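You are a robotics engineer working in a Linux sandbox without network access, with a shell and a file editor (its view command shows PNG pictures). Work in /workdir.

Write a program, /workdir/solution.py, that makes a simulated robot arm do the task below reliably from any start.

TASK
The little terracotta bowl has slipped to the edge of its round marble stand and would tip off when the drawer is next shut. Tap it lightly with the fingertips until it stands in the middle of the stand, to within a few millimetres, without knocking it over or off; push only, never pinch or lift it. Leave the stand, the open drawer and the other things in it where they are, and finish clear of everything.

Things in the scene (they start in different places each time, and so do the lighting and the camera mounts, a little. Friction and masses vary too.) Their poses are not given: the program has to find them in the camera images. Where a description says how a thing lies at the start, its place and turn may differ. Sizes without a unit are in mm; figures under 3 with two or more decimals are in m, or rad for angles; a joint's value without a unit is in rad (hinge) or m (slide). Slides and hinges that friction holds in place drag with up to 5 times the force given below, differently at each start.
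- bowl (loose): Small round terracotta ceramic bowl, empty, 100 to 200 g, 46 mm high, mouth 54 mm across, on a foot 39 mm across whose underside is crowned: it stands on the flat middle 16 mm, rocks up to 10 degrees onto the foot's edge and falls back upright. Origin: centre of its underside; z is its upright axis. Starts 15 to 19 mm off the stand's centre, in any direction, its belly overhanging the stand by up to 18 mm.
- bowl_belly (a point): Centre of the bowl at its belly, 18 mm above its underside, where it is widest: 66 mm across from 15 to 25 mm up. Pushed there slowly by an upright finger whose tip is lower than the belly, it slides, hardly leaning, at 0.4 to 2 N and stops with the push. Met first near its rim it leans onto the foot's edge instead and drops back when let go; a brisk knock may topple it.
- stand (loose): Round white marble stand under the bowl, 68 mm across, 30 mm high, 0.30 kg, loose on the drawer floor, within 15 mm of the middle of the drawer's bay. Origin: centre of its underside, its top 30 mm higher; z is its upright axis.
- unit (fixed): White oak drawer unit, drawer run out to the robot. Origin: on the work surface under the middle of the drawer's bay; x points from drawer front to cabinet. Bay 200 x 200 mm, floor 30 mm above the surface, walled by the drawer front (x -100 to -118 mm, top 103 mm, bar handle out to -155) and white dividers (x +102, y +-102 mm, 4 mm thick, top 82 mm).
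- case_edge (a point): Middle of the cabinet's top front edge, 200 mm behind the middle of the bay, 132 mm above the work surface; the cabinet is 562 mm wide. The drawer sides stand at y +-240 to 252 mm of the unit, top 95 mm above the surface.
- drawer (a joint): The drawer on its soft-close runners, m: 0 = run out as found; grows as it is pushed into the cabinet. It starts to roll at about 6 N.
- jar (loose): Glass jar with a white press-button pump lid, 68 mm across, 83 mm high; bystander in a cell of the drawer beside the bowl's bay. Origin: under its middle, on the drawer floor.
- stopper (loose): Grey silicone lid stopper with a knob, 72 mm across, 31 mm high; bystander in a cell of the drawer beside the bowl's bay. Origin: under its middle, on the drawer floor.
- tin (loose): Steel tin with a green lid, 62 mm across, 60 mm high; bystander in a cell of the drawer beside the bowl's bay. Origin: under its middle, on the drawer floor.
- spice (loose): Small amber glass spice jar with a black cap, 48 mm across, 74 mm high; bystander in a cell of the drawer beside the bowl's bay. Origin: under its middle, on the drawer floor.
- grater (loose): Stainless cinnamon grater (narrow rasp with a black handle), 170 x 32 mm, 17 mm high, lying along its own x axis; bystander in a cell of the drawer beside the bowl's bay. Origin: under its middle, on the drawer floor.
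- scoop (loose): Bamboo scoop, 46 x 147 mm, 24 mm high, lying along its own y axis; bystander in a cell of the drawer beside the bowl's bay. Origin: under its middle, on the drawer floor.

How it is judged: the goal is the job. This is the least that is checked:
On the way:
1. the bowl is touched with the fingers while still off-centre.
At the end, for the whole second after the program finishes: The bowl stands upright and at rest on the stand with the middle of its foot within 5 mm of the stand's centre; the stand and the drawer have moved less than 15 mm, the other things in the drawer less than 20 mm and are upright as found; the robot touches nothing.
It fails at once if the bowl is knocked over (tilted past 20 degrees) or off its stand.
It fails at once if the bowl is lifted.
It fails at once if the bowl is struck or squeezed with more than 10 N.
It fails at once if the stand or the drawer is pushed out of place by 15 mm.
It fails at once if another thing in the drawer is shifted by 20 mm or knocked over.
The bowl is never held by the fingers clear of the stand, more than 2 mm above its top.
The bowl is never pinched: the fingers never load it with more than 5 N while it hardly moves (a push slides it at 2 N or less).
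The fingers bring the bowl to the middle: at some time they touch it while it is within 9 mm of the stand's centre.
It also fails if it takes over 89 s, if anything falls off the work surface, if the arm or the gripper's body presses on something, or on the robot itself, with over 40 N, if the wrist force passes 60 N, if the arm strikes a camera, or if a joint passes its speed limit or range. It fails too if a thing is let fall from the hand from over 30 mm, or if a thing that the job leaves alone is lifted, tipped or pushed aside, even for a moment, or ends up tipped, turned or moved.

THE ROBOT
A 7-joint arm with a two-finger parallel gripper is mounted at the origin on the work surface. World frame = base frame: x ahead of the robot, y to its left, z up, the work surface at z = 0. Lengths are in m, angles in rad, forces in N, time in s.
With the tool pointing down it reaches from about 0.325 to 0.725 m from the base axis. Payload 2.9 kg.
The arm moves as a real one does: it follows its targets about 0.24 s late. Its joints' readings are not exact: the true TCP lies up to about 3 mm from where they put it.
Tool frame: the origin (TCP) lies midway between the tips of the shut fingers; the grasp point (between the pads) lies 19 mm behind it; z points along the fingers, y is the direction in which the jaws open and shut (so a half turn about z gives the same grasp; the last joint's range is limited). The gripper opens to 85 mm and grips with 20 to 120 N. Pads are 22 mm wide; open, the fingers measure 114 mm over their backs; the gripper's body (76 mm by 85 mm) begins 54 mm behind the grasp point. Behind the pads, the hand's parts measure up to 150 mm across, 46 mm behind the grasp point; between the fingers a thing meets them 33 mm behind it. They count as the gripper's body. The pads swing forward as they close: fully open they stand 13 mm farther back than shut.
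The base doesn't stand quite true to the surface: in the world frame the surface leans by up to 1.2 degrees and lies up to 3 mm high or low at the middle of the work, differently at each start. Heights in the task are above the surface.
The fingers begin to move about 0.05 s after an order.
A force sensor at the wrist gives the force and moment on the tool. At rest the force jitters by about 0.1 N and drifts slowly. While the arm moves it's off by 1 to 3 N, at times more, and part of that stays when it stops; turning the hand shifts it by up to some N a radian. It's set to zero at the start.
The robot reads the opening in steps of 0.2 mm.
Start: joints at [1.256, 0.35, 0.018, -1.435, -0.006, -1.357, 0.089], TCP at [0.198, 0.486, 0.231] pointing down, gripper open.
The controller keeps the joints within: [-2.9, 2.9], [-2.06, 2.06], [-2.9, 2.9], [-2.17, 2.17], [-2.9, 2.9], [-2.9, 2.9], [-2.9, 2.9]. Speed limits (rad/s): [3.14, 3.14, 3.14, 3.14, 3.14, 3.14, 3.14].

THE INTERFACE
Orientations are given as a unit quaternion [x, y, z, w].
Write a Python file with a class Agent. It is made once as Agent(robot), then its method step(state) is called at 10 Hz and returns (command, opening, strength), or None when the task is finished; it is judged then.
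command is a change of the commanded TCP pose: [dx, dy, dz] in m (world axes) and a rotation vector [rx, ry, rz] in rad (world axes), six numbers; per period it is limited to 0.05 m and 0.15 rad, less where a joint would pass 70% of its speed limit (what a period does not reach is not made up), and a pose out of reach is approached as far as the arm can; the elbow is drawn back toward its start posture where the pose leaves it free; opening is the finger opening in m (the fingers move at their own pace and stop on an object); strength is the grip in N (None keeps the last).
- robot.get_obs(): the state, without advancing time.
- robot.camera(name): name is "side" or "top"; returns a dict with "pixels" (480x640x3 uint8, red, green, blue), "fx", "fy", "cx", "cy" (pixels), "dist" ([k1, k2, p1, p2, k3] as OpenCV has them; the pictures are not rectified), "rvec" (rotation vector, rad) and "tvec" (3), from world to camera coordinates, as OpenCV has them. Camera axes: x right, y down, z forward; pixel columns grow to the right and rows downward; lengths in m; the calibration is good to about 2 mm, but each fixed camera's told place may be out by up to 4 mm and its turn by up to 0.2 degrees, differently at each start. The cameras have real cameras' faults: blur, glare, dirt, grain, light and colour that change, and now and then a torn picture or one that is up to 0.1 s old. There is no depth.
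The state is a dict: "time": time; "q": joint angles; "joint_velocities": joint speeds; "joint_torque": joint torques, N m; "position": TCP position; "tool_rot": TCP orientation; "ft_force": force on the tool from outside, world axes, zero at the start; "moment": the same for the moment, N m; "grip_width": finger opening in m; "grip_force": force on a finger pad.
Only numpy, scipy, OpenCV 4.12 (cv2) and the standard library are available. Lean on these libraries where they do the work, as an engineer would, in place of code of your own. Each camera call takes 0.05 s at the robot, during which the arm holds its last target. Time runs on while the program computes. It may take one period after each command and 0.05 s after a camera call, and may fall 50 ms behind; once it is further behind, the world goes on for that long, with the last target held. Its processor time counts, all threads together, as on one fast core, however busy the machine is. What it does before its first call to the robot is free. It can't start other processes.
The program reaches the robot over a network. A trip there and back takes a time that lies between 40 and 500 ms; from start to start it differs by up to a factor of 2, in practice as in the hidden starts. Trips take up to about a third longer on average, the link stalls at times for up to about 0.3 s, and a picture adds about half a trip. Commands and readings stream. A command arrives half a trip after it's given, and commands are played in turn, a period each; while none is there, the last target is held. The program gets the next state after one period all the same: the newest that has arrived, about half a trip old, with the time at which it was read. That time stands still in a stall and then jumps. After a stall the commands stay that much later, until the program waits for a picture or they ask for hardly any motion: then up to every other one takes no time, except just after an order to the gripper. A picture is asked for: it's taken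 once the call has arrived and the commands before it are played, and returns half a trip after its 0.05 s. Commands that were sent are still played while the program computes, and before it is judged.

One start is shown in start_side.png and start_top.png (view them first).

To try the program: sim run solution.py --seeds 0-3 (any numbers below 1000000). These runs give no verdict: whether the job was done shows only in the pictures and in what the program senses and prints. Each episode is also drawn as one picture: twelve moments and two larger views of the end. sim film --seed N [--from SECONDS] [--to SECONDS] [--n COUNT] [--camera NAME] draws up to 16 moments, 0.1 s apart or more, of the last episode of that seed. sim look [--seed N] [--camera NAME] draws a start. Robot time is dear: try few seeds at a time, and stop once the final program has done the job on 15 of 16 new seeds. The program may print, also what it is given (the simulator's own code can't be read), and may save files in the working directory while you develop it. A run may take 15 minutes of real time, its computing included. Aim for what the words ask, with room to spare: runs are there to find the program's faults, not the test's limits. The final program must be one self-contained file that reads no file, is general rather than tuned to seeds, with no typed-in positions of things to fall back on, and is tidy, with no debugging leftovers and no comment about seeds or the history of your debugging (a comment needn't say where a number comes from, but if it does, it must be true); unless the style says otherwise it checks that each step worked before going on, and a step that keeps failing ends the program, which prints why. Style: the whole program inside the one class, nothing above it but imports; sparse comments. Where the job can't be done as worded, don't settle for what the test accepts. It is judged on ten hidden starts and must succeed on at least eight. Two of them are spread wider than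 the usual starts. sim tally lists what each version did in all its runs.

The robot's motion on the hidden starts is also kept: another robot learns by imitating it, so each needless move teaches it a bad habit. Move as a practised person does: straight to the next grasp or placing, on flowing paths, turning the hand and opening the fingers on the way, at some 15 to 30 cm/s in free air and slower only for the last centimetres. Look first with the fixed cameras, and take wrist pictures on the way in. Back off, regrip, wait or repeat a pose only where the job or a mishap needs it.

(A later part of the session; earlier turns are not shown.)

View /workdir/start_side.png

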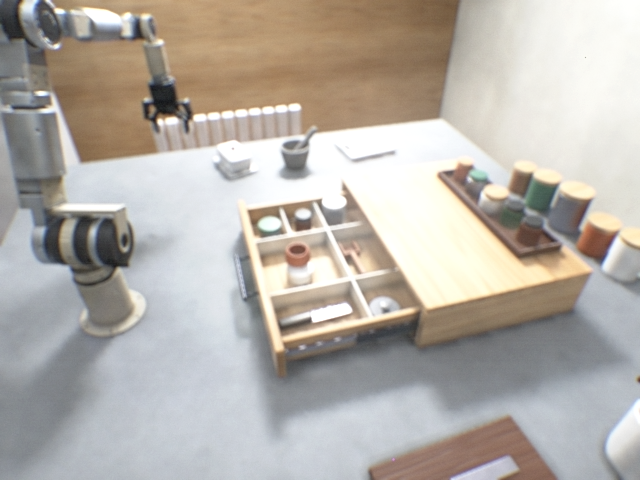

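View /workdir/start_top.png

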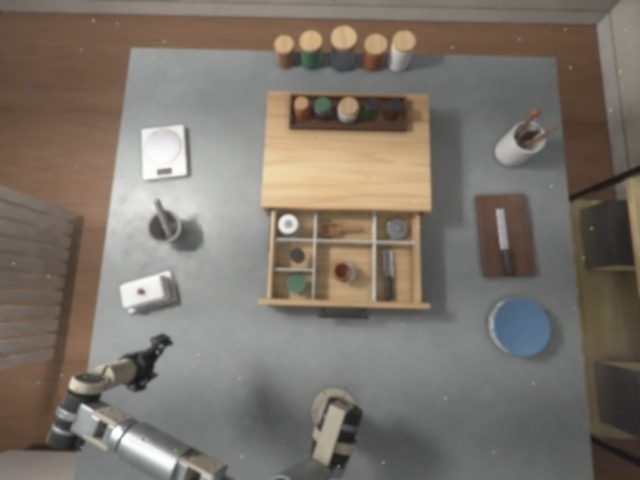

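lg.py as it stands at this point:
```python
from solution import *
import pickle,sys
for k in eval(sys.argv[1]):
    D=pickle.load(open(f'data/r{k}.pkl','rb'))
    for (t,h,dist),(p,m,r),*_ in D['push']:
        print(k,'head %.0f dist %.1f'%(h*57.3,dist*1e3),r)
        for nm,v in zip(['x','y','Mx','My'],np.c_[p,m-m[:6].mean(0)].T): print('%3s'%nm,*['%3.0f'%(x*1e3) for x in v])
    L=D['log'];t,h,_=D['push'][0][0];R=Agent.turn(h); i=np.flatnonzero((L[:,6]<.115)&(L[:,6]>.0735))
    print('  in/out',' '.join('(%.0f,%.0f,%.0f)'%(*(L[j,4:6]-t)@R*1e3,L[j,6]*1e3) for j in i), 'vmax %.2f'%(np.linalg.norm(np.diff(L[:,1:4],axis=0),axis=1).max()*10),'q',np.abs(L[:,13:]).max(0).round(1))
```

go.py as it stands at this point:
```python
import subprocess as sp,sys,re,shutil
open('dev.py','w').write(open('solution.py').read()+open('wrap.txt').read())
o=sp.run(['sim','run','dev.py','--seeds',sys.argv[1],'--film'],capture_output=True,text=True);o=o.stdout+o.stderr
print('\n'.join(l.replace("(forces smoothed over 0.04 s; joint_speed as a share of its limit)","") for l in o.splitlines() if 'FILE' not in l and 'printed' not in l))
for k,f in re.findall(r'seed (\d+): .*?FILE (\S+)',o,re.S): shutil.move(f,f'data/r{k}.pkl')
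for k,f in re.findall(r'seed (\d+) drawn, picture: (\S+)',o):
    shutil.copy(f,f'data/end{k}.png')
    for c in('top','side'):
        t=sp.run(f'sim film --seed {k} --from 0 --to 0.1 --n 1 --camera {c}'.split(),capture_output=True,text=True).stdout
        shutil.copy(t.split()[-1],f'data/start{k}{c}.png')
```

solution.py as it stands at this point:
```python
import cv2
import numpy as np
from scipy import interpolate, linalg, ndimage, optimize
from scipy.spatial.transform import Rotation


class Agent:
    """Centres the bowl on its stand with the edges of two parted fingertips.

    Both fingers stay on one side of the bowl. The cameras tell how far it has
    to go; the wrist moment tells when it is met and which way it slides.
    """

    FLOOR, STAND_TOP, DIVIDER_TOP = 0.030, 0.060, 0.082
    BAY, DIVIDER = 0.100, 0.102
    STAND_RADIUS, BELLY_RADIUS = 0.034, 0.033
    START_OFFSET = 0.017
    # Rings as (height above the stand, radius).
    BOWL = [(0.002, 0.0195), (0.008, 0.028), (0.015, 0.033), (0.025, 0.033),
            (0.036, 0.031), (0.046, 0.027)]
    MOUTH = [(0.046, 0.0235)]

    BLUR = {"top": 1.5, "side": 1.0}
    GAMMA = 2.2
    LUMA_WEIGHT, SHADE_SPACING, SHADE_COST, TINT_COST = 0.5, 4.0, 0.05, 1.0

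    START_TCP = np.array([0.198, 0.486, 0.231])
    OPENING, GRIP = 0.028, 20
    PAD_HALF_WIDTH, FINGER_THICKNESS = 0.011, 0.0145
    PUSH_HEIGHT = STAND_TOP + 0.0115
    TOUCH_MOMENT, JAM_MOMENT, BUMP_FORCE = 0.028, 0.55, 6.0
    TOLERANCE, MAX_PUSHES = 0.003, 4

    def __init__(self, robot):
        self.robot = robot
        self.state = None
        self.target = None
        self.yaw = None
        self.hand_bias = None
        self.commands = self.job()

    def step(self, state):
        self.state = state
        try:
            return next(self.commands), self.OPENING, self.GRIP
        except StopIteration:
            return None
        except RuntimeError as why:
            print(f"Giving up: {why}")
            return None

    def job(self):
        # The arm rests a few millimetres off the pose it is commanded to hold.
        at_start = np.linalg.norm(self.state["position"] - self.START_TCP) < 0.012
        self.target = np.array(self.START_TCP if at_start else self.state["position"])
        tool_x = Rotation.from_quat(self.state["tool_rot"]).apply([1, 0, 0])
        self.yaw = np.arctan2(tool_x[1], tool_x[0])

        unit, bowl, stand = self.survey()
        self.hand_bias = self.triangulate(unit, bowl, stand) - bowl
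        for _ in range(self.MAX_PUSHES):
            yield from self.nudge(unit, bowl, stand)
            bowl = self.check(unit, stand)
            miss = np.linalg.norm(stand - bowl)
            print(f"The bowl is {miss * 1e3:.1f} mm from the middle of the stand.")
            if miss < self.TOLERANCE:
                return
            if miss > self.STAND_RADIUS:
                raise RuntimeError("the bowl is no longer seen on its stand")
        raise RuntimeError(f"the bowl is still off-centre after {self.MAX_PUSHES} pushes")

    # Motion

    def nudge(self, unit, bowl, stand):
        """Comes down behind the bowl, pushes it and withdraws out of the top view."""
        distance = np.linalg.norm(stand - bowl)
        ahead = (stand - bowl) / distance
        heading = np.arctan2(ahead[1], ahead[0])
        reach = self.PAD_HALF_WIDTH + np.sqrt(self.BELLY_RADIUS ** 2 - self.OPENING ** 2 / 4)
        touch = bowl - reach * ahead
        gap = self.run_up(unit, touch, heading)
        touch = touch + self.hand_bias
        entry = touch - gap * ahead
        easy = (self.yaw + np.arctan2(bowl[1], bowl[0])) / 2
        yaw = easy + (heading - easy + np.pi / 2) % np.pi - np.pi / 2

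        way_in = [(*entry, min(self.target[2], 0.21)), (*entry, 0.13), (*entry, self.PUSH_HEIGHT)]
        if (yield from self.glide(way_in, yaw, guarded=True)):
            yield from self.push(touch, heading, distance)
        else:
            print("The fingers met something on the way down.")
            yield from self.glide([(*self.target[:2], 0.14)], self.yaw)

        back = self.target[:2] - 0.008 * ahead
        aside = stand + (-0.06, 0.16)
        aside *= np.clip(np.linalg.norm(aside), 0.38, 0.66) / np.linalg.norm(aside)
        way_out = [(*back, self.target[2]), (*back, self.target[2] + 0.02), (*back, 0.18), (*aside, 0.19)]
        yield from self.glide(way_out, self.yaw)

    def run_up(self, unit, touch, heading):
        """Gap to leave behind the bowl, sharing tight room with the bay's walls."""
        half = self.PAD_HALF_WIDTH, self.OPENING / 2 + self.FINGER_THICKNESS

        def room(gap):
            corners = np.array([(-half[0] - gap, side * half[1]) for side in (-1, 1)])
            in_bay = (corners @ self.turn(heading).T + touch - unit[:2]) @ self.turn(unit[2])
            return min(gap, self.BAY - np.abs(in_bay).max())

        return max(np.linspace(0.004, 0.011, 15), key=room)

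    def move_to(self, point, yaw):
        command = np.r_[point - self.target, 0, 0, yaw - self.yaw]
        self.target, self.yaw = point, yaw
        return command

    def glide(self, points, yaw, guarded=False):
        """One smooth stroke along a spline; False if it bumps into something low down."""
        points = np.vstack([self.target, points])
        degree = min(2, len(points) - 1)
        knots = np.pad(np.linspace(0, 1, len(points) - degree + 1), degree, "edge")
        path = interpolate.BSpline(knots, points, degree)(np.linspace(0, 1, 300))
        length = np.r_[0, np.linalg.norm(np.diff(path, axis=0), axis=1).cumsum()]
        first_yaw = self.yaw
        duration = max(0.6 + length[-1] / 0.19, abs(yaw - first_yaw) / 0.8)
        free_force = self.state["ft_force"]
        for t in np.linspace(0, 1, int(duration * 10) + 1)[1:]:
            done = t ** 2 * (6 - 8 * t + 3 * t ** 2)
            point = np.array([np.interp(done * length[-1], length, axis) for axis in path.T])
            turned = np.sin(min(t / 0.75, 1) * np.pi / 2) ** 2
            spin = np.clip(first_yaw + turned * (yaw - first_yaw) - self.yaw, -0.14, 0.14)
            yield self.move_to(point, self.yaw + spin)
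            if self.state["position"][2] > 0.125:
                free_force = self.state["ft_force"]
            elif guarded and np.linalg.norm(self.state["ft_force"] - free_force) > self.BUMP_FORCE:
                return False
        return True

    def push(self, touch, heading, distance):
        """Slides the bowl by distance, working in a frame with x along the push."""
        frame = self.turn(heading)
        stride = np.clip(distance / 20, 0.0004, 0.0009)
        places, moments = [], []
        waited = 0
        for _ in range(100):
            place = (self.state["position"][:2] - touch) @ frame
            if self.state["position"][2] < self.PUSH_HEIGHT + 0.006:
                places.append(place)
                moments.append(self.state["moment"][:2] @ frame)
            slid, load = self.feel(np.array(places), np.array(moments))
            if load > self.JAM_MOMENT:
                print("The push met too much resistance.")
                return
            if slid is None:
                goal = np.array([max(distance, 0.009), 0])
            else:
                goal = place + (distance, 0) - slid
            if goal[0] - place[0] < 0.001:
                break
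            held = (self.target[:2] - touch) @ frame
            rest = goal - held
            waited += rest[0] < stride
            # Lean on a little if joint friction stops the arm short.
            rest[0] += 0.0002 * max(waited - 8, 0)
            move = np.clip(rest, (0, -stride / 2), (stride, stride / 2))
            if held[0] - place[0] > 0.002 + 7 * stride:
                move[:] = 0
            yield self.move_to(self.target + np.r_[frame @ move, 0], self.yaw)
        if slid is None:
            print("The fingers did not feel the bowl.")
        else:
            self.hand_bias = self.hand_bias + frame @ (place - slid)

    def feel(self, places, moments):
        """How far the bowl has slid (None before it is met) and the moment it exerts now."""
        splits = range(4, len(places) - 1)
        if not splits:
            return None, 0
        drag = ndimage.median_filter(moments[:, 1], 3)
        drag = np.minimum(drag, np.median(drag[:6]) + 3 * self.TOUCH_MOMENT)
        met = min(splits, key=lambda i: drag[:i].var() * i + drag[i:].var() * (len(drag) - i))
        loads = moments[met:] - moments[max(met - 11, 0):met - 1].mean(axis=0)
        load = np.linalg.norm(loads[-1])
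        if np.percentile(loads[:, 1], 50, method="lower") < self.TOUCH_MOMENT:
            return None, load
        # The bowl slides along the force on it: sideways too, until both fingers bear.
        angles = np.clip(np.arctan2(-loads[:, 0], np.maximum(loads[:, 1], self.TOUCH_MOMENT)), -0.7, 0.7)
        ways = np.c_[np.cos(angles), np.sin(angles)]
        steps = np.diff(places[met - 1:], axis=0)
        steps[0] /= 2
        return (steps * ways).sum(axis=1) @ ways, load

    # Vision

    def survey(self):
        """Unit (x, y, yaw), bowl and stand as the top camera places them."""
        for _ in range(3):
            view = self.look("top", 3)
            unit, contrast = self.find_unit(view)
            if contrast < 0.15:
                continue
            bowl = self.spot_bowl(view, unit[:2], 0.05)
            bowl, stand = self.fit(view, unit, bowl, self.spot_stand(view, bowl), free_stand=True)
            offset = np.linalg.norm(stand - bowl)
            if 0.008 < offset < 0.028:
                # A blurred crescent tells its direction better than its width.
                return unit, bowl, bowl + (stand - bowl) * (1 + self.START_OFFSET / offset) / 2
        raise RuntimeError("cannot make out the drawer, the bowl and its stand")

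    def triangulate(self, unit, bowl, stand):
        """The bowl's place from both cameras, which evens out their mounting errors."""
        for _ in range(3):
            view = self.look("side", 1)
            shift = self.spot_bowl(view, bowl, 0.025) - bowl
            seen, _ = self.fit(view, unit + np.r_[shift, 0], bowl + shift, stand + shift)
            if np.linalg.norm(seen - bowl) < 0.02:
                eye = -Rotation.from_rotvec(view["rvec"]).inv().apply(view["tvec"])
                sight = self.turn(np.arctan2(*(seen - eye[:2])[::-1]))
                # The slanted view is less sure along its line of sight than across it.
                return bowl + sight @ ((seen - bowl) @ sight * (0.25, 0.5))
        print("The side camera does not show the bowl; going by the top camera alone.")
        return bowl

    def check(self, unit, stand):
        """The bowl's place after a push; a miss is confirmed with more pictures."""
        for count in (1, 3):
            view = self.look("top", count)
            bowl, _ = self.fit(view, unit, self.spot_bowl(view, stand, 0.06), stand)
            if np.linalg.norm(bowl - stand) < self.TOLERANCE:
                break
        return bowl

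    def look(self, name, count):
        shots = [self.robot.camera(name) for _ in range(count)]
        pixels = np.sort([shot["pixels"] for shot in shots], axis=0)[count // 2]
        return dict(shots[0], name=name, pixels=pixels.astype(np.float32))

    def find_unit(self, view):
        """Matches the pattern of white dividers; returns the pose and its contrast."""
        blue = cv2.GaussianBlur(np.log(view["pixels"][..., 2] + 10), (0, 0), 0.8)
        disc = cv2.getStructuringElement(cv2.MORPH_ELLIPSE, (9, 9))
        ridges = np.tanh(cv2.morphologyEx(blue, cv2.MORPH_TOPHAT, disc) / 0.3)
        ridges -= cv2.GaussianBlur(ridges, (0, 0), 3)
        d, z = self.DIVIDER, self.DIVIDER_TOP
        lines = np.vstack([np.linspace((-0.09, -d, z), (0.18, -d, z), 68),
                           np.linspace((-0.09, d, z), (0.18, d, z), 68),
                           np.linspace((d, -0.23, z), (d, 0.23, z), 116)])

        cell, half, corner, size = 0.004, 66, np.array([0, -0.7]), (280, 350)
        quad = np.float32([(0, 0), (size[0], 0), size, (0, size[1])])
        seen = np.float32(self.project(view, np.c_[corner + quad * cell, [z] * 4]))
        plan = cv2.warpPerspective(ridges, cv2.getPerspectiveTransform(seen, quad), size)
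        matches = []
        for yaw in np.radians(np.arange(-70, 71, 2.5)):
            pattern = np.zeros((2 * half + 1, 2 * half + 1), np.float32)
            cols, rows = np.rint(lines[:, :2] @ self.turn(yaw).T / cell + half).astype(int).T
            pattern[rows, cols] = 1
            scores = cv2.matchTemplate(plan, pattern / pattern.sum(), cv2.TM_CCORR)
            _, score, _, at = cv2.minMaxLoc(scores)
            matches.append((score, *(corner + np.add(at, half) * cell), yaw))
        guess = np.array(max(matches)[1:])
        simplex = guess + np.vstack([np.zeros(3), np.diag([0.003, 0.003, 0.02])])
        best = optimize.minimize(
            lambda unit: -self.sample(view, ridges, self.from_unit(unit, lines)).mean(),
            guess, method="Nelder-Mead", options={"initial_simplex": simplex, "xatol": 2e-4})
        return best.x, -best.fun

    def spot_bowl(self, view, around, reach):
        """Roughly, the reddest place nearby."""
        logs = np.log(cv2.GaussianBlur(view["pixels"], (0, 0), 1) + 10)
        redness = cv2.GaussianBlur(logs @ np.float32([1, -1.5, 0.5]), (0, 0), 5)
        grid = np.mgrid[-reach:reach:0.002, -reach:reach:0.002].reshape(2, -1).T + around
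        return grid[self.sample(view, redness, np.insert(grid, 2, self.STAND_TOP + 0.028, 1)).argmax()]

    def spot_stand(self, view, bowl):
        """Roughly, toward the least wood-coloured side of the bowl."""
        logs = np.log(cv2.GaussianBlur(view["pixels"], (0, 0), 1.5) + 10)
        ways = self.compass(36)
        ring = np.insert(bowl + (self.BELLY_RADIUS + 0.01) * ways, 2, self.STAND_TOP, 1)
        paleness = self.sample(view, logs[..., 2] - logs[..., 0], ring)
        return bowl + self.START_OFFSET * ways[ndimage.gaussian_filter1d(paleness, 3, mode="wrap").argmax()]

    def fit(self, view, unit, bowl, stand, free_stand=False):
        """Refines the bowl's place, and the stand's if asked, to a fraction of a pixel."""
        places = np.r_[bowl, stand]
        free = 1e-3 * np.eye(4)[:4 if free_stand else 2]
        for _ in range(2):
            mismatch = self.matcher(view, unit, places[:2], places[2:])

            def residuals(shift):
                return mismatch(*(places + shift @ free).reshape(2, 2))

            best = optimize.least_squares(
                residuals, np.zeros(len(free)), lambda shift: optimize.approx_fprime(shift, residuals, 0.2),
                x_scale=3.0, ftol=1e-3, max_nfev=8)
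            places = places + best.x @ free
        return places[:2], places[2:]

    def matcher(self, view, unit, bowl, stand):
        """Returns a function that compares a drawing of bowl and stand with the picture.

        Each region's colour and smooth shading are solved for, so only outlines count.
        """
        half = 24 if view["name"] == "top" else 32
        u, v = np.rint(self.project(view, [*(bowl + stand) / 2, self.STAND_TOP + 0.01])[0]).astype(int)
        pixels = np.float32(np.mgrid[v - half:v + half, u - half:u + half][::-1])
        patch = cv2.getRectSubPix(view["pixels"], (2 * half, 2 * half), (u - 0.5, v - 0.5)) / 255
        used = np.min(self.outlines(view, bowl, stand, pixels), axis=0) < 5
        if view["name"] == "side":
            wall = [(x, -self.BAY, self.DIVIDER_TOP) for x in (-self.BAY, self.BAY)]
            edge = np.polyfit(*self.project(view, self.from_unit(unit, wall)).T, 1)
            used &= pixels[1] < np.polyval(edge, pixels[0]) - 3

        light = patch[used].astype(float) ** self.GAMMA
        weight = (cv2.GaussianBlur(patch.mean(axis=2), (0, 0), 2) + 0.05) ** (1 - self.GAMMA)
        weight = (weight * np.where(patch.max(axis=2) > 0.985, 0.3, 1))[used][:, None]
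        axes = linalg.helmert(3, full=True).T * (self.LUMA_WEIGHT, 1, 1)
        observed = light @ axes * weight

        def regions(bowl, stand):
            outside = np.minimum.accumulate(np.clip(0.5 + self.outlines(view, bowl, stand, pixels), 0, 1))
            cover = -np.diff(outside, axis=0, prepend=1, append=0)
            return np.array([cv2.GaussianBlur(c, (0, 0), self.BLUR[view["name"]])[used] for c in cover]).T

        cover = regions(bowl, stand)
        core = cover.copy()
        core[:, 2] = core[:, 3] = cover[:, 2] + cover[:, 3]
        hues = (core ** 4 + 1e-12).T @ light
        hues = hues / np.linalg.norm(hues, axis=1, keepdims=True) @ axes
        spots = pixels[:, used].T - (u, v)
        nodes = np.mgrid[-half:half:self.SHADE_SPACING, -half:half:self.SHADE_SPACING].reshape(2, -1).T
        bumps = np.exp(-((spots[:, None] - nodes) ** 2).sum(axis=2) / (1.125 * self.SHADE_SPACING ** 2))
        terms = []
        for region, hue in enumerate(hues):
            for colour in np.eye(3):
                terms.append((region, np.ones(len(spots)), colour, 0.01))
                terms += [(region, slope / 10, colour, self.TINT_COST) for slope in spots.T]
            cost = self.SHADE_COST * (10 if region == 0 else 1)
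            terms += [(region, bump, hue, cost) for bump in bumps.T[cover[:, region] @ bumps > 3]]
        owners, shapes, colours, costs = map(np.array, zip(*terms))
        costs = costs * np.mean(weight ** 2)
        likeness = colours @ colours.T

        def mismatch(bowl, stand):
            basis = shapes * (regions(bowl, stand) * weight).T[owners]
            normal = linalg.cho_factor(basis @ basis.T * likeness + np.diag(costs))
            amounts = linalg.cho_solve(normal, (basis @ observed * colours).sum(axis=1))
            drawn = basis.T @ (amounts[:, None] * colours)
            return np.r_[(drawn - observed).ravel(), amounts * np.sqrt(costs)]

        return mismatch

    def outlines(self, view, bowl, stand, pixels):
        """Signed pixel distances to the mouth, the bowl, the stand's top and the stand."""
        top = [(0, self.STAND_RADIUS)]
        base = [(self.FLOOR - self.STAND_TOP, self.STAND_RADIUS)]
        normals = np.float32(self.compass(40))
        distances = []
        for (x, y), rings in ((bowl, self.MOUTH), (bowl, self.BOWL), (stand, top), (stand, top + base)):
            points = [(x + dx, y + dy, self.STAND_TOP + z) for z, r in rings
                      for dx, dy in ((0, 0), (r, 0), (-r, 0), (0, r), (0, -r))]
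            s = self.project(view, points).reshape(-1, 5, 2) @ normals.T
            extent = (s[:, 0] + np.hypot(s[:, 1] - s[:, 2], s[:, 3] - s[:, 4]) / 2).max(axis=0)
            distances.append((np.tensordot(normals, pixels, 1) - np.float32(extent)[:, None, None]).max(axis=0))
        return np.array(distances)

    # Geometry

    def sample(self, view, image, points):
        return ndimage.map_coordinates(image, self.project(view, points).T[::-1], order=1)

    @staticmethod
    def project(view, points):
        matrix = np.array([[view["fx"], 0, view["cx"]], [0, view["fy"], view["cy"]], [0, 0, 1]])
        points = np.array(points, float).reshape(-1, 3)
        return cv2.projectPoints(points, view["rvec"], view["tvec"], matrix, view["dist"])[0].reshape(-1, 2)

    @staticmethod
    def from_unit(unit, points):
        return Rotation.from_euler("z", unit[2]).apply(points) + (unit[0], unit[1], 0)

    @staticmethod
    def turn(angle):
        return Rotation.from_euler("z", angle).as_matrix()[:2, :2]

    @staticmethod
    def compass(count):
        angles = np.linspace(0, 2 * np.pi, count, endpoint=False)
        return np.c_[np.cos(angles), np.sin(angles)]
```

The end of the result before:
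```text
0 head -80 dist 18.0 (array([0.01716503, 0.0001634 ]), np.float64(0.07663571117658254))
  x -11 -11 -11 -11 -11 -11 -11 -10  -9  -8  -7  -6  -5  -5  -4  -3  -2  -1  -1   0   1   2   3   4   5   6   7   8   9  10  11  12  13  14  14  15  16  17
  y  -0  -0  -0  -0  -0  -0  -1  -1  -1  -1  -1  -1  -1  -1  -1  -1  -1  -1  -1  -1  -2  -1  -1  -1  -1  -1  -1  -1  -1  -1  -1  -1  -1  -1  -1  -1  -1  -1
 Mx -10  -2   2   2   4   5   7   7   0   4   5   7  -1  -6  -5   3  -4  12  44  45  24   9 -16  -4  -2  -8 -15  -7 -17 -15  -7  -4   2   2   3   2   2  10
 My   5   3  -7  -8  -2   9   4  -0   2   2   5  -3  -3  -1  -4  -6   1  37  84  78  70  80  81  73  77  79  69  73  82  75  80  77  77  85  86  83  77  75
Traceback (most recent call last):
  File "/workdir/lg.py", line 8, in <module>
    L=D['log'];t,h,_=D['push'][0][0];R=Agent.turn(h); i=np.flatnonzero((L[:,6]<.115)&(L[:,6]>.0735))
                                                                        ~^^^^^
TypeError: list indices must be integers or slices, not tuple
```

```bash
cd /workdir; sed -i "s/L=D\['log'\]/L=np.array(D['log'])/" lg.py; python3 lg.py "range(8)"
```

```text
0 head -80 dist 18.0 (array([0.01716503, 0.0001634 ]), np.float64(0.07663571117658254))
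  x -11 -11 -11 -11 -11 -11 -11 -10  -9  -8  -7  -6  -5  -5  -4  -3  -2  -1  -1   0   1   2   3   4   5   6   7   8   9  10  11  12  13  14  14  15  16  17
  y  -0  -0  -0  -0  -0  -0  -1  -1  -1  -1  -1  -1  -1  -1  -1  -1  -1  -1  -1  -1  -2  -1  -1  -1  -1  -1  -1  -1  -1  -1  -1  -1  -1  -1  -1  -1  -1  -1
 Mx -10  -2   2   2   4   5   7   7   0   4   5   7  -1  -6  -5   3  -4  12  44  45  24   9 -16  -4  -2  -8 -15  -7 -17 -15  -7  -4   2   2   3   2   2  10
 My   5   3  -7  -8  -2   9   4  -0   2   2   5  -3  -3  -1  -4  -6   1  37  84  78  70  80  81  73  77  79  69  73  82  75  80  77  77  85  86  83  77  75
  in/out (-14,1,111) (-13,0,102) (-13,0,97) (-12,-0,89) (-12,-0,84) (-12,-0,80) (-11,-0,77) (-11,-0,75) (-11,-0,74) (14,-2,74) (11,-4,83) (10,-3,97) (10,-3,113) vmax 0.30 q [1.3 0.5 0.3 1.7 0.1 1.4 1.9]
1 head 132 dist 17.7 (array([0.01682537, 0.00010288]), np.float64(0.0517983273424919))
  x -10 -10 -10 -10 -10 -10 -10  -9  -7  -6  -5  -4  -3  -2  -1  -1   0   1   2   3   4   5   6   7   8   9   9  11  12  12  13  14  15  15  16  17
  y  -0   0   0   0   0   0   1   1   1   1   1   1   0   0   0   0   0   0   0   0   0   1   1   1   2   2   2   3   3   3   3   4   4   4   4   4
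 Mx   0   0   2   2  -3  -1   6  -4   0  -3  -8  -8  -7  -6  19  17  21  20  13  11  19  22  23  -8 -15 -23 -19 -24 -25 -21 -15 -10 -17 -12  -6   2
 My  -2   3  -2  -2   1   2  12   7   5  -0   6   6   2   1  58  46  45  50  49  49  41  45  43  61  59  54  54  48  52  49  53  47  52  57  52  55
  in/out (-12,-0,113) (-11,-0,102) (-10,-1,93) (-9,-1,87) (-10,-0,82) (-10,-0,78) (-10,-0,75) (-10,0,74) (15,6,77) (13,5,88) (11,5,105) vmax 0.28 q [1.3 0.6 0.1 1.6 0.  1.4 1.9]
2 head 21 dist 16.4 (array([0.01538673, 0.00059561]), np.float64(0.10168581894275266))
  x -11 -11 -11 -11 -11 -11 -11 -10 -10 -10  -9  -8  -6  -5  -4  -3  -3  -2  -1  -0   1   2   3   4   4   5   6   7   8   8   9  10  11  12  12  13
  y   1   1   1   1   1   1   1   1   1   1   1   1   1   1   1   1   1   1   1   1   1   0   1   1   1   2   2   2   2   2   3   3   3   3   3   3
 Mx  -6  -1   8   2  -2  -2  -1  -1  -5  -5  -7  -1  -7   2  -2  -4   1  20  29  16  16  13  -6 -11 -19 -23 -21 -20 -17 -26 -34 -20 -24 -17  -4  -4
 My  -1  -1   2  -2   0   1   3   0  -4  -7  -5   2 -18  -2  -3  -1  41  86  74  73  77  78  75  88  81  77  80  91  90  97  97  91  97  95  95  98
  in/out (-10,1,107) (-11,1,98) (-11,1,91) (-11,2,85) (-11,1,81) (-11,1,77) (-11,1,75) (-11,1,74) (4,1,74) (12,2,74) (8,3,83) (3,4,97) (3,4,114) vmax 0.29 q [1.3 0.5 0.3 1.7 0.1 1.4 0.4]
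3 head 32 dist 18.4 (array([0.01776077, 0.00050307]), np.float64(0.08646978653630559))
  x -11 -11 -11 -11 -11 -10 -10  -9  -9  -8  -7  -6  -5  -3  -2  -1  -0   1   1   3   3   4   5   6   6   7   8   9  10  11  12  13  14  15  16  17  18  18  19  20  21  22  23
  y   1   1   1   1   1   1   1   1   1   1   1   1   1   1   1   1   1   1   1   0   0   0   1   1   1   1   1   1   1   2   2   3   3   3   3   3   3   3   3   3   3   3   3
 Mx  -3   2  -2   1  -2   5   0  -1   1   5   2   2   6   4   1   0   4   4   9   3   2  21  17  23  33  48  32  27 -26 -31 -29 -22 -22 -25 -22 -19  -6  -3  10  16  12  10  17
 My   1   2  -6  -0   5  -2  -8  -1  -6  -1  -7  -3   3   2   5   3  -0   3  -2   4   4  58  55  73  77  79  86  83  84  88  83  93  94  84  82  83  87  89  89  84  84  82  86
  in/out (-11,0,105) (-11,0,97) (-11,0,91) (-11,1,84) (-11,1,81) (-11,1,77) (-11,1,75) (22,2,76) (17,3,84) (14,5,97) (14,4,114) vmax 0.29 q [1.3 0.4 0.4 1.8 0.1 1.4 0.7]
4 head 43 dist 17.5 (array([0.0166521 , 0.00107437]), np.float64(0.06422668633925349))
  x -11 -11 -11 -11 -11 -10 -10  -9  -9  -8  -7  -7  -6  -4  -3  -2  -1  -0   1   2   3   4   5   5   6   7   8   9  10  10  11  12  13  14  15  16  17  18  18  19  20  21
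  y   1   1   1   1   1   1   1   1   1   1   1   2   2   1   1   1   1   1   1   0   0   0   0   1   1   1   0   0   1   1   1   1   1   1   1   1   1   1   1   1   1   1
 Mx   4   6  -4  -1  -2  -2  -0  -3  -4  -8   1 -10   1   1  -2  10   6   8  10   2   6   7   9   1   8  15  10   0 -23 -22 -24 -19 -12  -3   4  -4   3   3  -1   4  -5   6
 My  -3  -3  -7  -3  13   3   3  -5  -5  -4  -3  -5   4 -10  -7 -11  -2  -1  -4  -6  -2  -6  31  52  49  48  64  76  70  69  75  72  71  73  75  73  69  64  67  64  68  60
  in/out (-10,1,114) (-10,1,105) (-10,1,97) (-10,1,90) (-11,1,85) (-11,1,81) (-11,1,78) (-11,1,75) (-11,1,74) (6,1,74) (7,1,74) (15,1,81) (13,2,93) (13,2,108) vmax 0.30 q [1.3 0.6 0.3 1.7 0.1 1.4 0.9]
5 head 27 dist 18.4 (array([0.01765315, 0.0001759 ]), np.float64(0.06595459861411))
  x -11 -11 -11 -11 -11 -11 -10 -10 -10  -8  -7  -5  -4  -3  -2  -1  -1   0   1   1   2   4   5   6   7   7   8   9  10  11  12  13  14  15  16  17  17  18  19
  y   1   1   1   1   1   1   1   1   1   1   1   1   1   1   1   1   1   1   1   1   1   1   1   1   1   1   2   2   2   2   2   2   2   2   2   2   2   3   3
 Mx   6   8   7  -3  -4 -14 -21 -21 -23  -5   3  -5  -0  -3  -1   9  -5  -8   6  19  29  10  -3 -16 -32 -25 -25 -18  -6  -6   0   6   6  -2  -5  -9  -6 -10  -7
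 My  11  -8   7   1  -3  -8  -8  -1  -8  -3  -7  -3   1   5   2 -15  -2  -1  38  82  52  57  73  72  65  55  60  59  71  74  68  68  74  67  58  58  65  59  63
  in/out (-10,1,108) (-11,1,98) (-11,1,90) (-11,2,84) (-11,1,80) (-11,1,77) (-11,1,74) (18,3,75) (14,3,84) (9,3,97) vmax 0.29 q [1.3 0.6 0.2 1.6 0.1 1.4 0.3]
6 head 95 dist 17.7 (array([0.01713228, 0.0004411 ]), np.float64(0.08443624764722268))
  x -10 -11 -11 -11 -10 -10  -9  -8  -8  -7  -6  -5  -4  -3  -2  -2  -1  -0   1   1   2   2   3   5   6   7   8   9  10  11  12  13  13  14  15  16  17  18  19  20
  y   0   0   0   0   0   0   1   1   1   1   1   1   1   1   1   0   0   0   0   0   0   1   1   1   1   1   1   1   1   2   2   2   2   2   2   2   2   2   2   2
 Mx   5   3   3  -3  -7  -1   7   4   7   2   4  -4   0   1  -3  -1  -1  -3  -5  -5   7  13  10  22  14  -2 -11 -37 -24 -28 -18 -12  -3   4   1   1   5  -7  -1  -2
 My   6  -5  -9  -1   4   4   4   2   1   0   4   3  -0   4   3   7   4  14  12   7  41  73  95  95  87  89  90  86  84  86  94  85  89  89 105  91  99  97  98  90
  in/out (-8,-0,112) (-9,0,103) (-9,0,95) (-10,0,88) (-10,0,83) (-10,0,80) (-10,0,77) (-11,0,75) (17,4,77) (14,4,90) (14,3,106) vmax 0.29 q [1.3 0.6 0.2 1.6 0.1 1.4 1.6]
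7 head -54 dist 17.5 (array([ 1.66342634e-02, -3.88729485e-05]), np.float64(0.05957324164064319))
  x -11 -11 -11 -11 -10 -10  -9  -8  -7  -6  -5  -5  -4  -3  -2  -1  -0   1   2   2   3   4   5   6   7   8   9   9  10  11  12  13  14  15  16  17  17  18  18
  y   0  -0  -0  -0  -0  -0  -0  -1  -1  -1  -1  -1  -2  -1  -0  -0  -0  -0   0   0  -0  -0  -0  -0   0   0   1   1   1   1   1   1   1   1   1   1   1   1   1
 Mx   5  -0   0  -1  -5   1  -3   3   5  -0   4   9   9   8   3   2  -0  -2  29  29  37  32  25  -1 -17 -18 -17 -11  -6  -0   0   2  -1   9   2   7   3   6   5
 My   5   0  -6  -0  -2   4  -1  -4  -4  -1  -7  -1  -6   1  -7  -4   4  -0  60  66  60  64  72  66  82  67  69  73  75  67  67  71  67  67  66  68  61  64  57
  in/out (-13,2,109) (-12,1,99) (-12,1,90) (-11,0,84) (-11,0,79) (-11,0,76) (-11,-0,74) (15,-1,78) (12,0,94) (11,1,108) vmax 0.28 q [1.3 0.5 0.1 1.7 0.  1.4 1.7]
```

```bash
cd /workdir; python3 - <<'E'
s=open('solution.py').read()
def r(a,b):
    global s
    assert s.count(a)==1,a; s=s.replace(a,b)
r('(0.046, 0.0235)','(0.046, 0.025)'); r('"top": 1.5','"top": 1.65'); r('0.5, 4.0, 0.05, 1.0','0.6, 5.5, 0.05, 15.0')
r('0.003, 4','0.0035, 4')
r('''        gap = self.run_up(unit, touch, heading)
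''','''        gap = min(self.run_up(unit, touch, heading), distance + 0.003)
''')
r('''        easy = (self.yaw + np.arctan2(bowl[1], bowl[0])) / 2
''','''        bearing = np.arctan2(bowl[1], bowl[0])
        easy = bearing + np.clip((self.yaw - bearing) / 2, -0.8, 0.8)
''')
r('''on the way down.")
''','''on the way down.")
            self.hand_bias = self.hand_bias + 0.003 * ahead
''')
r('0.008 * ahead','0.8 * gap * ahead')
open('solution.py','w').write(s)
E
cp wrap.txt wrap0.txt; cat >> wrap.txt <<'E'
    def nudge(s,u,b,st):
        if not s.D['push']:
            a=u[0]*1e4; st=st+.0055*np.array([np.cos(a),np.sin(a)])
        yield from super().nudge(u,b,st)
E
python3 go.py 10-12; cp wrap0.txt wrap.txt; python3 truth.py 10 12; python3 lg.py "range(10,13)"
```

View /workdir/v.png

```text
seed 10: ran (22.68 s, 0.38 s of it while the program computed)
  peaks : {'wrist_N': 2.0, 'joint_speed': 0.17}
    The bowl is 5.7 mm from the middle of the stand.
    The bowl is 1.0 mm from the middle of the stand.
seed 11: ran (27.11 s, 0.49 s of it while the program computed)
  peaks : {'wrist_N': 2.18, 'joint_speed': 0.19}
    The bowl is 8.9 mm from the middle of the stand.
    The bowl is 3.0 mm from the middle of the stand.
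seed 12: ran (22.64 s, 0.3 s of it while the program computed)
  peaks : {'wrist_N': 2.81, 'joint_speed': 0.51}
    The bowl is 6.4 mm from the middle of the stand.
    The bowl is 1.4 mm from the middle of the stand.
seed 10 drawn, picture: /workdir/pics/film_27_10.png
seed 11 drawn, picture: /workdir/pics/film_27_11.png
seed 12 drawn, picture: /workdir/pics/film_27_12.png
3 run
10 plan [16.6 -0.1] felt [10.4 -1.9] seen move [array([ 11.0,   0.3]), array([ 15.7,   0.2])] bias chg [ 0.9  4.2]
    top need [13.8 -1.4] moved [16.4 -0.6] END [ 2.5  0.7] = 2.6  world [ 2.2 -1.4] [ 2.2 -1.4]
   side need [16.9 -1.6] moved [ 19.2   0.1] END [ 2.4  1.6] = 2.9  world [ 2.8 -0.7] [ 2.2 -3.2]
11 plan [ 18.8   2.1] felt [ 23.3   0.1] seen move [array([ 27.5,   0.2]), array([ 17.6,   4.9])] bias chg [ 7.3 -2.1]
    top need [ 17.1   3.0] moved [ 16.1   3.8] END [-1.0  0.8] = 1.3  world [-1.3 -0.2] [-1.3 -0.2]
   side need [ 2.1 -7.4] moved [ 16.2   2.8] END [ 14.1  10.3] = 17.4  world [  0.9  17.4] [  0.6  17.5]
12 plan [17.0 -4.5] felt [ 19.6   0.8] seen move [array([ 19.4,   1.4]), array([18.0, -5.4])] bias chg [ 2.9 -1.9]
    top need [18.8 -5.2] moved [17.4 -5.8] END [-1.3 -0.6] = 1.5  world [-0.5 -1.4] [-0.5 -1.4]
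   side need [15.4 -5.7] moved [18.5 -5.5] END [ 3.1  0.2] = 3.1  world [ 2.1  2.3] [ 0.6  0.9]
10 head -48 dist 11.1 (array([ 0.010356  , -0.00193784]), np.float64(0.06282280702526385))
  x -12 -12 -12 -12 -12 -12 -11 -10 -10  -9  -9  -8  -8  -7  -6  -6  -5  -5  -4  -4  -3  -2  -2  -1  -1  -1  -0  -0   0   1   1   2   3   4   4   5   6   7   7   8   9   9  10  10  11  11  11
  y   0   0  -0  -0  -1  -1  -1  -0  -0  -0  -0  -0  -0  -0  -0  -0  -0  -0  -0  -0  -0  -0  -0  -0  -0  -0  -1  -1  -1  -1  -2  -1  -1  -1  -1  -1  -1  -0   0   1   1   1   2   2   2   2   2
 Mx   1   0  -3  -1   6  -2   0  -1  -6  -5  -3   3  -6  -3  -0  -1  -2  -8  -5  -3   1  -2  -5   5  -2  17  38  25  31  26  27  31  23  19  26  28  25  28  27  -4 -16 -12 -18 -17 -20 -18 -36
 My  -1  -7   3  -3   0   8  -6  -7  -5  -2  -0  -9  -3  -2   5  -4   5   4 -11  -2   1  -7   3   2  -2  46  74  63  73  63  67  55  55  59  60  59  56  48  47  56  66  51  58  49  64  60  52
10 head -52 dist 5.7 (array([0.00487742, 0.00082518]), np.float64(0.06540681667935304))
  x  -8  -9  -9  -9  -9  -9  -9  -8  -8  -8  -7  -7  -6  -6  -5  -4  -4  -4  -3  -3  -2  -2  -2  -1  -1  -1  -0   0   1   1   2   2   3   3   3   4   4   4
  y  -0  -0   0   0   0   0  -0  -0  -0  -1  -1  -1  -1  -1  -0  -0  -0  -0  -0  -0  -0  -0  -0  -0  -0  -0  -0  -0  -0  -0  -0  -0  -1  -1  -1  -1  -1  -2
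 Mx  -5   6   1  -0  -1  -0  -4   5   7   3   5   6  -7  -5  -1  -4   5   3   3   0   3   1   3   1 -15 -21 -25 -21 -20 -24 -23 -18 -22 -17   9  24  29  30
 My  -2  -1   0   1   3  -1  -5  -0  -7  -4  -8   1   6   0   4  12   7   3  -4   6  -2  -1   2  23  52  65  56  54  57  60  56  58  58  67  61  59  59  61
  in/out (-11,1,112) (-11,1,104) (-12,1,94) (-12,1,88) (-12,1,83) (-12,1,83) (-12,0,76) (-12,0,74) (8,3,77) (4,1,87) (3,2,107) (4,10,111) (5,9,99) (5,8,89) (4,8,82) (4,8,77) (3,8,75) (12,4,80) (10,3,91) (9,3,108) vmax 0.29 q [1.3 0.5 0.5 1.8 0.2 1.4 1.2]
11 head 51 dist 23.9 (array([2.32800899e-02, 6.16717130e-05]), np.float64(0.08250319251285004))
  x -10 -11 -11 -11 -11 -11 -10  -9  -8  -8  -7  -6  -5  -4  -3  -2  -1   0   1   2   3   4   5   6   6   8   8  10  10  11  12  13  13  14  15  16  17  18  19  20  21  22  23  24  24  25  26  27  28  29  29  30  31
  y   1   1   1   1   1   1   1   1   1   1   1   1   1   2   1   1   1   1   1   1   1   1   0   0   0   0   0   0   0   0   0   0  -0  -0  -0  -0  -1  -1  -2  -2  -2  -3  -3  -3  -3  -3  -3  -2  -2  -2  -2  -2  -2
 Mx  -2  -2   3  -0  -2   3  -7  -3   0  -5  -6   0   1   1  -4  -2   3   0  -2  -0  -2   1   3 -19 -35 -31 -22 -24 -32 -28 -39 -43 -47 -22 -23  29  37  48  44  42  49  41  30   6   3   2 -11  -3  -2  -2  -5  -5 -23
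 My  -4  -6   1   5   3   1  -2  -0   0  -9  -4  -4  -1   3  -8  -1   2  -5   3  -1   1  -1  -1  68  77  74  71  67  63  68  79  78  77  79  84  86  92  80  87  78  77  80  88  87  87  88  85  91  82  87  88  78  78
11 head -142 dist 8.9 (array([ 0.00791293, -0.0004415 ]), np.float64(0.0820698076965223))
  x -10 -10 -11 -10 -10 -10  -9  -8  -8  -7  -7  -7  -6  -6  -6  -5  -5  -4  -4  -4  -3  -3  -2  -2  -1  -1  -0  -0   0   1   1   2   2   3   3   4   4   4   5   5   6   6   7   7   7   8   8   9   9  10  10  11  11  11  12  12
  y   1   1  -0  -1  -1  -1  -1  -1  -1  -1  -1  -1  -1  -1  -1  -1  -1  -1  -1  -1  -1  -1  -1  -1  -1  -1  -1  -1  -1  -1  -1  -1  -1  -1  -1  -1  -1  -1  -1  -1  -1  -1  -1  -1  -1  -1  -0  -0  -0  -0   0   0   0   0   0   0
 Mx -12  30 -13  -4  -1   1   3  -2  -2  -1   2  -1   3   7   6  -3   3  -2   1  -1  -1   3   5   9   0  -1   0   4   4  -2   5   3   2   0   0   6  26  37  39  36  36  41  41  34  25   3 -11 -19 -16 -22 -24 -29 -19 -17  -7  -7
 My  10 -24  -0   9   4   2   0  -3   4  -2   1   2   1  -1  -4  -3  -6  -4  -3   1   2   6  -2   0  -3  -3  -6   2  -1  -1  -2  -2  -4   2  -1   1  60  68  66  66  72  68  67  71  64  81  79  75  68  74  74  74  77  78  77  80
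  in/out (-12,-1,113) (-11,-0,103) (-11,0,95) (-11,1,88) (-10,1,83) (-10,1,79) (-10,1,76) (-11,1,74) (27,-1,81) (23,1,90) (22,1,108) (131,-12,105) (128,-13,93) (125,-16,84) (125,-14,79) (125,-14,76) (125,-14,74) (103,-8,74) (106,-9,80) (108,-10,92) (110,-10,110) vmax 0.30 q [1.3 0.6 0.3 1.8 0.1 1.4 1. ]
12 head 44 dist 20.2 (array([0.01963219, 0.00082867]), np.float64(0.049908912016497387))
  x -10 -10 -10 -10 -10 -10  -9  -9  -9  -8  -7  -5  -4  -3  -2  -1  -0   1   1   2   3   4   5   6   7   8   9   9  10  11  12  13  14  15  16  17  18  19  20  20  21  22  23
  y   1   1   1   1   1   1   1   1   1   1   1   1   1   1   1   1   1   1   1   0   1   1   1   1   1   1   1   1   0   0  -0  -1  -1  -1  -1  -1  -1  -1  -1  -1  -1  -1  -1
 Mx   1  -2  -7   4   1   4  -2   3   9   4   6   0   7  14  12   6  10  15  10  -9 -11 -18 -21  -7 -14  -0   2   8  20  33  23  21  11  16   6   4   2   0   6   2   5  22  21
 My   5   1  -2  -1  -3  -1   3  -8  -1   7   4 -10  -7   5   0  -4   3   7   3  68  53  50  48  43  48  47  49  55  50  47  46  52  44  49  62  63  55  55  55  58  53  46  49
12 head -69 dist 6.4 (array([ 5.46960642e-03, -6.13763048e-05]), np.float64(0.06394137042601901))
  x -10  -9  -9  -9  -9  -9  -8  -8  -8  -7  -7  -6  -6  -6  -5  -5  -4  -4  -4  -3  -3  -2  -2  -2  -1  -1  -0  -0   0   1   1   1   2   2   3   3   3   4   4   5   5   6   6   6   7   7   7   8
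  y   1   1   0   0  -0  -1  -2  -2  -2  -2  -1  -1  -0  -0  -0  -0  -0  -0  -0  -0   0   0   0   0   0  -0  -0  -0  -0  -0  -0  -0   0   0   0   0   0   0   0   0   0   1   1   1   1   1   1   1
 Mx  11  -1  -4  -1   1  -5   8  14   4   6   3   3   5  15  19  17  14   6   0  11   8   4  -4  -2   8   8   9   6  15  19  12  29  29  34  35  27  37  35  38  19   8  -7 -25 -25 -27 -24 -18 -18
 My -16  -5   3  11  -2   9  -0   5   7  -8  -2  -7  -7 -11 -10  -3  -6   2  -2   3  -0  -2  -4  -5  -4  -0  -2  -6  -3  -3   9  51  45  42  42  46  46  44  43  53  60  57  59  51  61  57  50  56
  in/out (-10,-0,108) (-10,0,98) (-10,1,91) (-10,1,85) (-10,1,80) (-10,1,77) (-10,1,75) (20,-2,79) (14,-0,90) (13,-0,108) (86,47,110) (86,47,98) (86,47,90) (85,47,82) (84,46,77) (83,45,75) (78,35,80) (79,35,95) (79,35,112) vmax 0.29 q [1.3 0.6 0.3 1.7 0.1 1.4 1.5]
```

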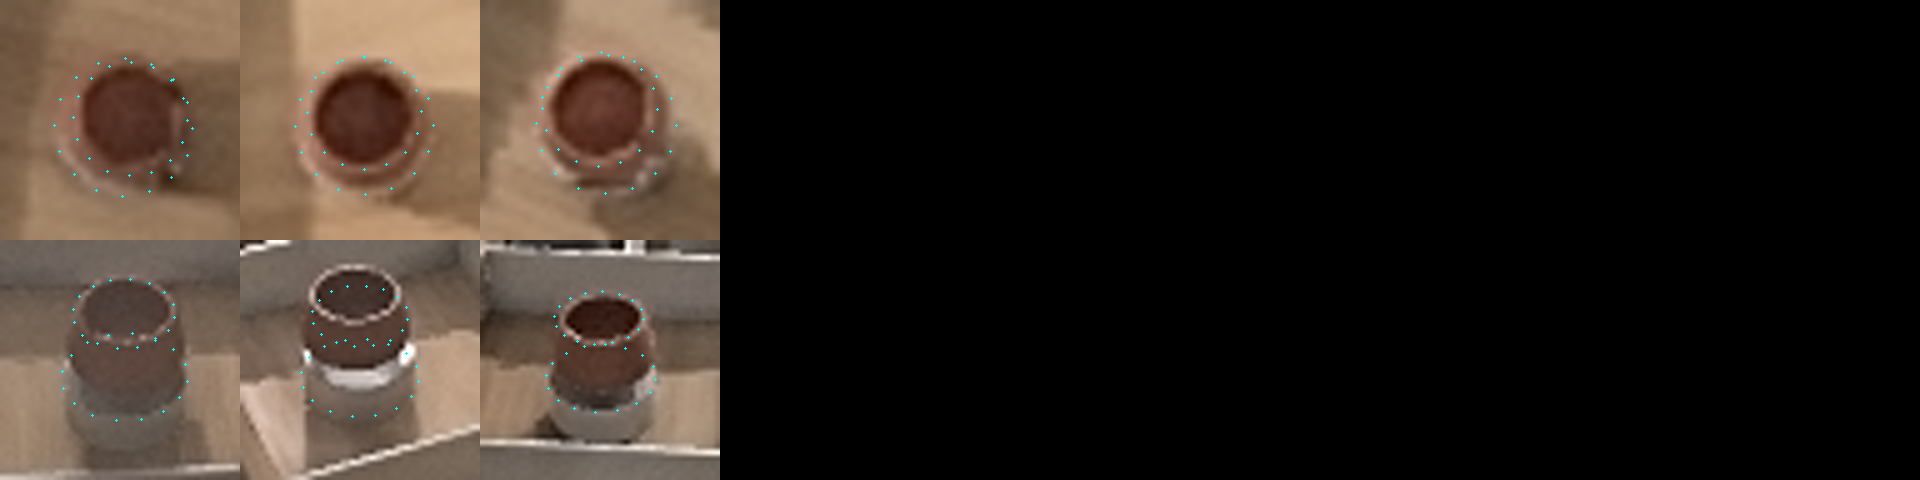

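```bash
cd /workdir; python3 go.py 100-107 | grep -v drawn; python3 truth.py 100 107
```

View /workdir/v.png

```text
seed 100: ran (12.36 s, 0.31 s of it while the program computed)
  peaks : {'wrist_N': 1.91, 'joint_speed': 0.15}
    The bowl is 1.5 mm from the middle of the stand.
seed 101: ran (14.82 s, 0.49 s of it while the program computed)
  peaks : {'wrist_N': 1.47, 'joint_speed': 0.35}
    The bowl is 2.3 mm from the middle of the stand.
seed 102: ran (13.72 s, 0.27 s of it while the program computed)
  peaks : {'wrist_N': 1.79, 'joint_speed': 0.17}
    The bowl is 2.2 mm from the middle of the stand.
seed 103: ran (14.41 s, 0.62 s of it while the program computed)
  peaks : {'wrist_N': 1.51, 'joint_speed': 0.24}
    The bowl is 2.3 mm from the middle of the stand.
seed 104: ran (13.82 s, 0.36 s of it while the program computed)
  peaks : {'wrist_N': 2.38, 'joint_speed': 0.16}
    The bowl is 1.3 mm from the middle of the stand.
seed 105: ran (14.57 s, 0.36 s of it while the program computed)
  peaks : {'wrist_N': 2.22, 'joint_speed': 0.16}
    The bowl is 2.6 mm from the middle of the stand.
seed 106: ran (14.17 s, 0.24 s of it while the program computed)
  peaks : {'wrist_N': 3.27, 'joint_speed': 0.18}
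    The bowl is 0.8 mm from the middle of the stand.
seed 107: ran (14.12 s, 0.29 s of it while the program computed)
  peaks : {'wrist_N': 2.44, 'joint_speed': 0.17}
    The bowl is 1.5 mm from the middle of the stand.
8 run
100 plan [18.4 -0.0] felt [17.6 -3.3] seen move [array([18.2, -1.4])] bias chg [-1.5  9.1]
    top need [15.7 -0.2] moved [18.5 -1.1] END [ 2.8 -1.0] = 3.0  world [ 1.8 -2.4] [ 1.8 -2.4]
   side need [18.2 -3.4] moved [18.6 -2.0] END [ 0.3  1.4] = 1.4  world [ 1.0  1.0] [ 0.3  1.0]
101 plan [17.7 -0.0] felt [17.3 -0.0] seen move [array([ 17.1,   2.2])] bias chg [ 1.9 -2.4]
    top need [17.9 -1.0] moved [17.7 -0.3] END [-0.2  0.7] = 0.8  world [-0.5 -0.6] [-0.5 -0.6]
   side need [16.3 -0.1] moved [ 17.6   1.0] END [ 1.3  1.1] = 1.7  world [-1.5  0.6] [-0.9 -1.1]
102 plan [17.6 -0.0] felt [17.1 -0.5] seen move [array([ 18.0,   2.1])] bias chg [ 3.1  0.2]
    top need [18.2 -2.7] moved [ 18.9   0.3] END [ 0.7  3.0] = 3.1  world [-0.6 -3.0] [-0.6 -3.0]
   side need [ 17.5   1.2] moved [ 17.7   6.3] END [ 0.1  5.1] = 5.1  world [-0.0 -5.1] [ 2.8 -6.3]
103 plan [17.8 -0.0] felt [17.0 -2.1] seen move [array([19.0, -1.9])] bias chg [ 4.2  4.1]
    top need [ 13.7   0.1] moved [17.5 -2.4] END [ 3.8 -2.6] = 4.6  world [-4.1 -2.1] [-4.1 -2.1]
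   side need [11.9 -0.5] moved [17.2 -2.2] END [ 5.3 -1.8] = 5.6  world [-4.2 -3.7] [-5.6 -6.0]
104 plan [ 17.7   0.0] felt [17.3 -0.6] seen move [array([18.8, -0.8])] bias chg [-1.4 -5.2]
    top need [18.6 -3.1] moved [18.2 -0.2] END [-0.5  3.0] = 3.0  world [-1.4 -2.7] [-1.4 -2.7]
   side need [ 15.8   0.9] moved [18.9 -1.5] END [ 3.1 -2.4] = 3.9  world [-1.1  3.8] [-0.5  1.8]
105 plan [ 17.2   0.0] felt [16.5 -0.7] seen move [array([ 18.8,   2.0])] bias chg [ 5.9  3.1]
    top need [16.6 -2.7] moved [18.3 -0.3] END [ 1.7  2.3] = 2.9  world [-1.1 -2.7] [-1.1 -2.7]
   side need [ 17.7   1.5] moved [18.4 -0.4] END [ 0.7 -1.9] = 2.0  world [-1.1  1.6] [ 0.3  0.9]
106 plan [17.1 -0.0] felt [ 16.3   1.2] seen move [array([ 17.8,   0.5])] bias chg [ 4.8  2.6]
    top need [ 18.9   0.3] moved [ 16.8   1.6] END [-2.1  1.3] = 2.4  world [-2.4 -0.4] [-2.4 -0.4]
   side need [ 20.0   1.5] moved [ 17.5   1.1] END [-2.5 -0.4] = 2.5  world [-1.6 -2.0] [-4.1 -0.7]
107 plan [17.0 -0.0] felt [ 16.1   0.9] seen move [array([ 18.3,   0.5])] bias chg [ 4.4  3.9]
    top need [14.6 -1.7] moved [ 18.9   0.2] END [ 4.3  1.9] = 4.6  world [ 3.7  2.8] [ 3.7  2.8]
   side need [14.6 -1.3] moved [16.9 -0.4] END [ 2.3  0.9] = 2.5  world [ 2.1  1.4] [ 2.2  5.3]
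```

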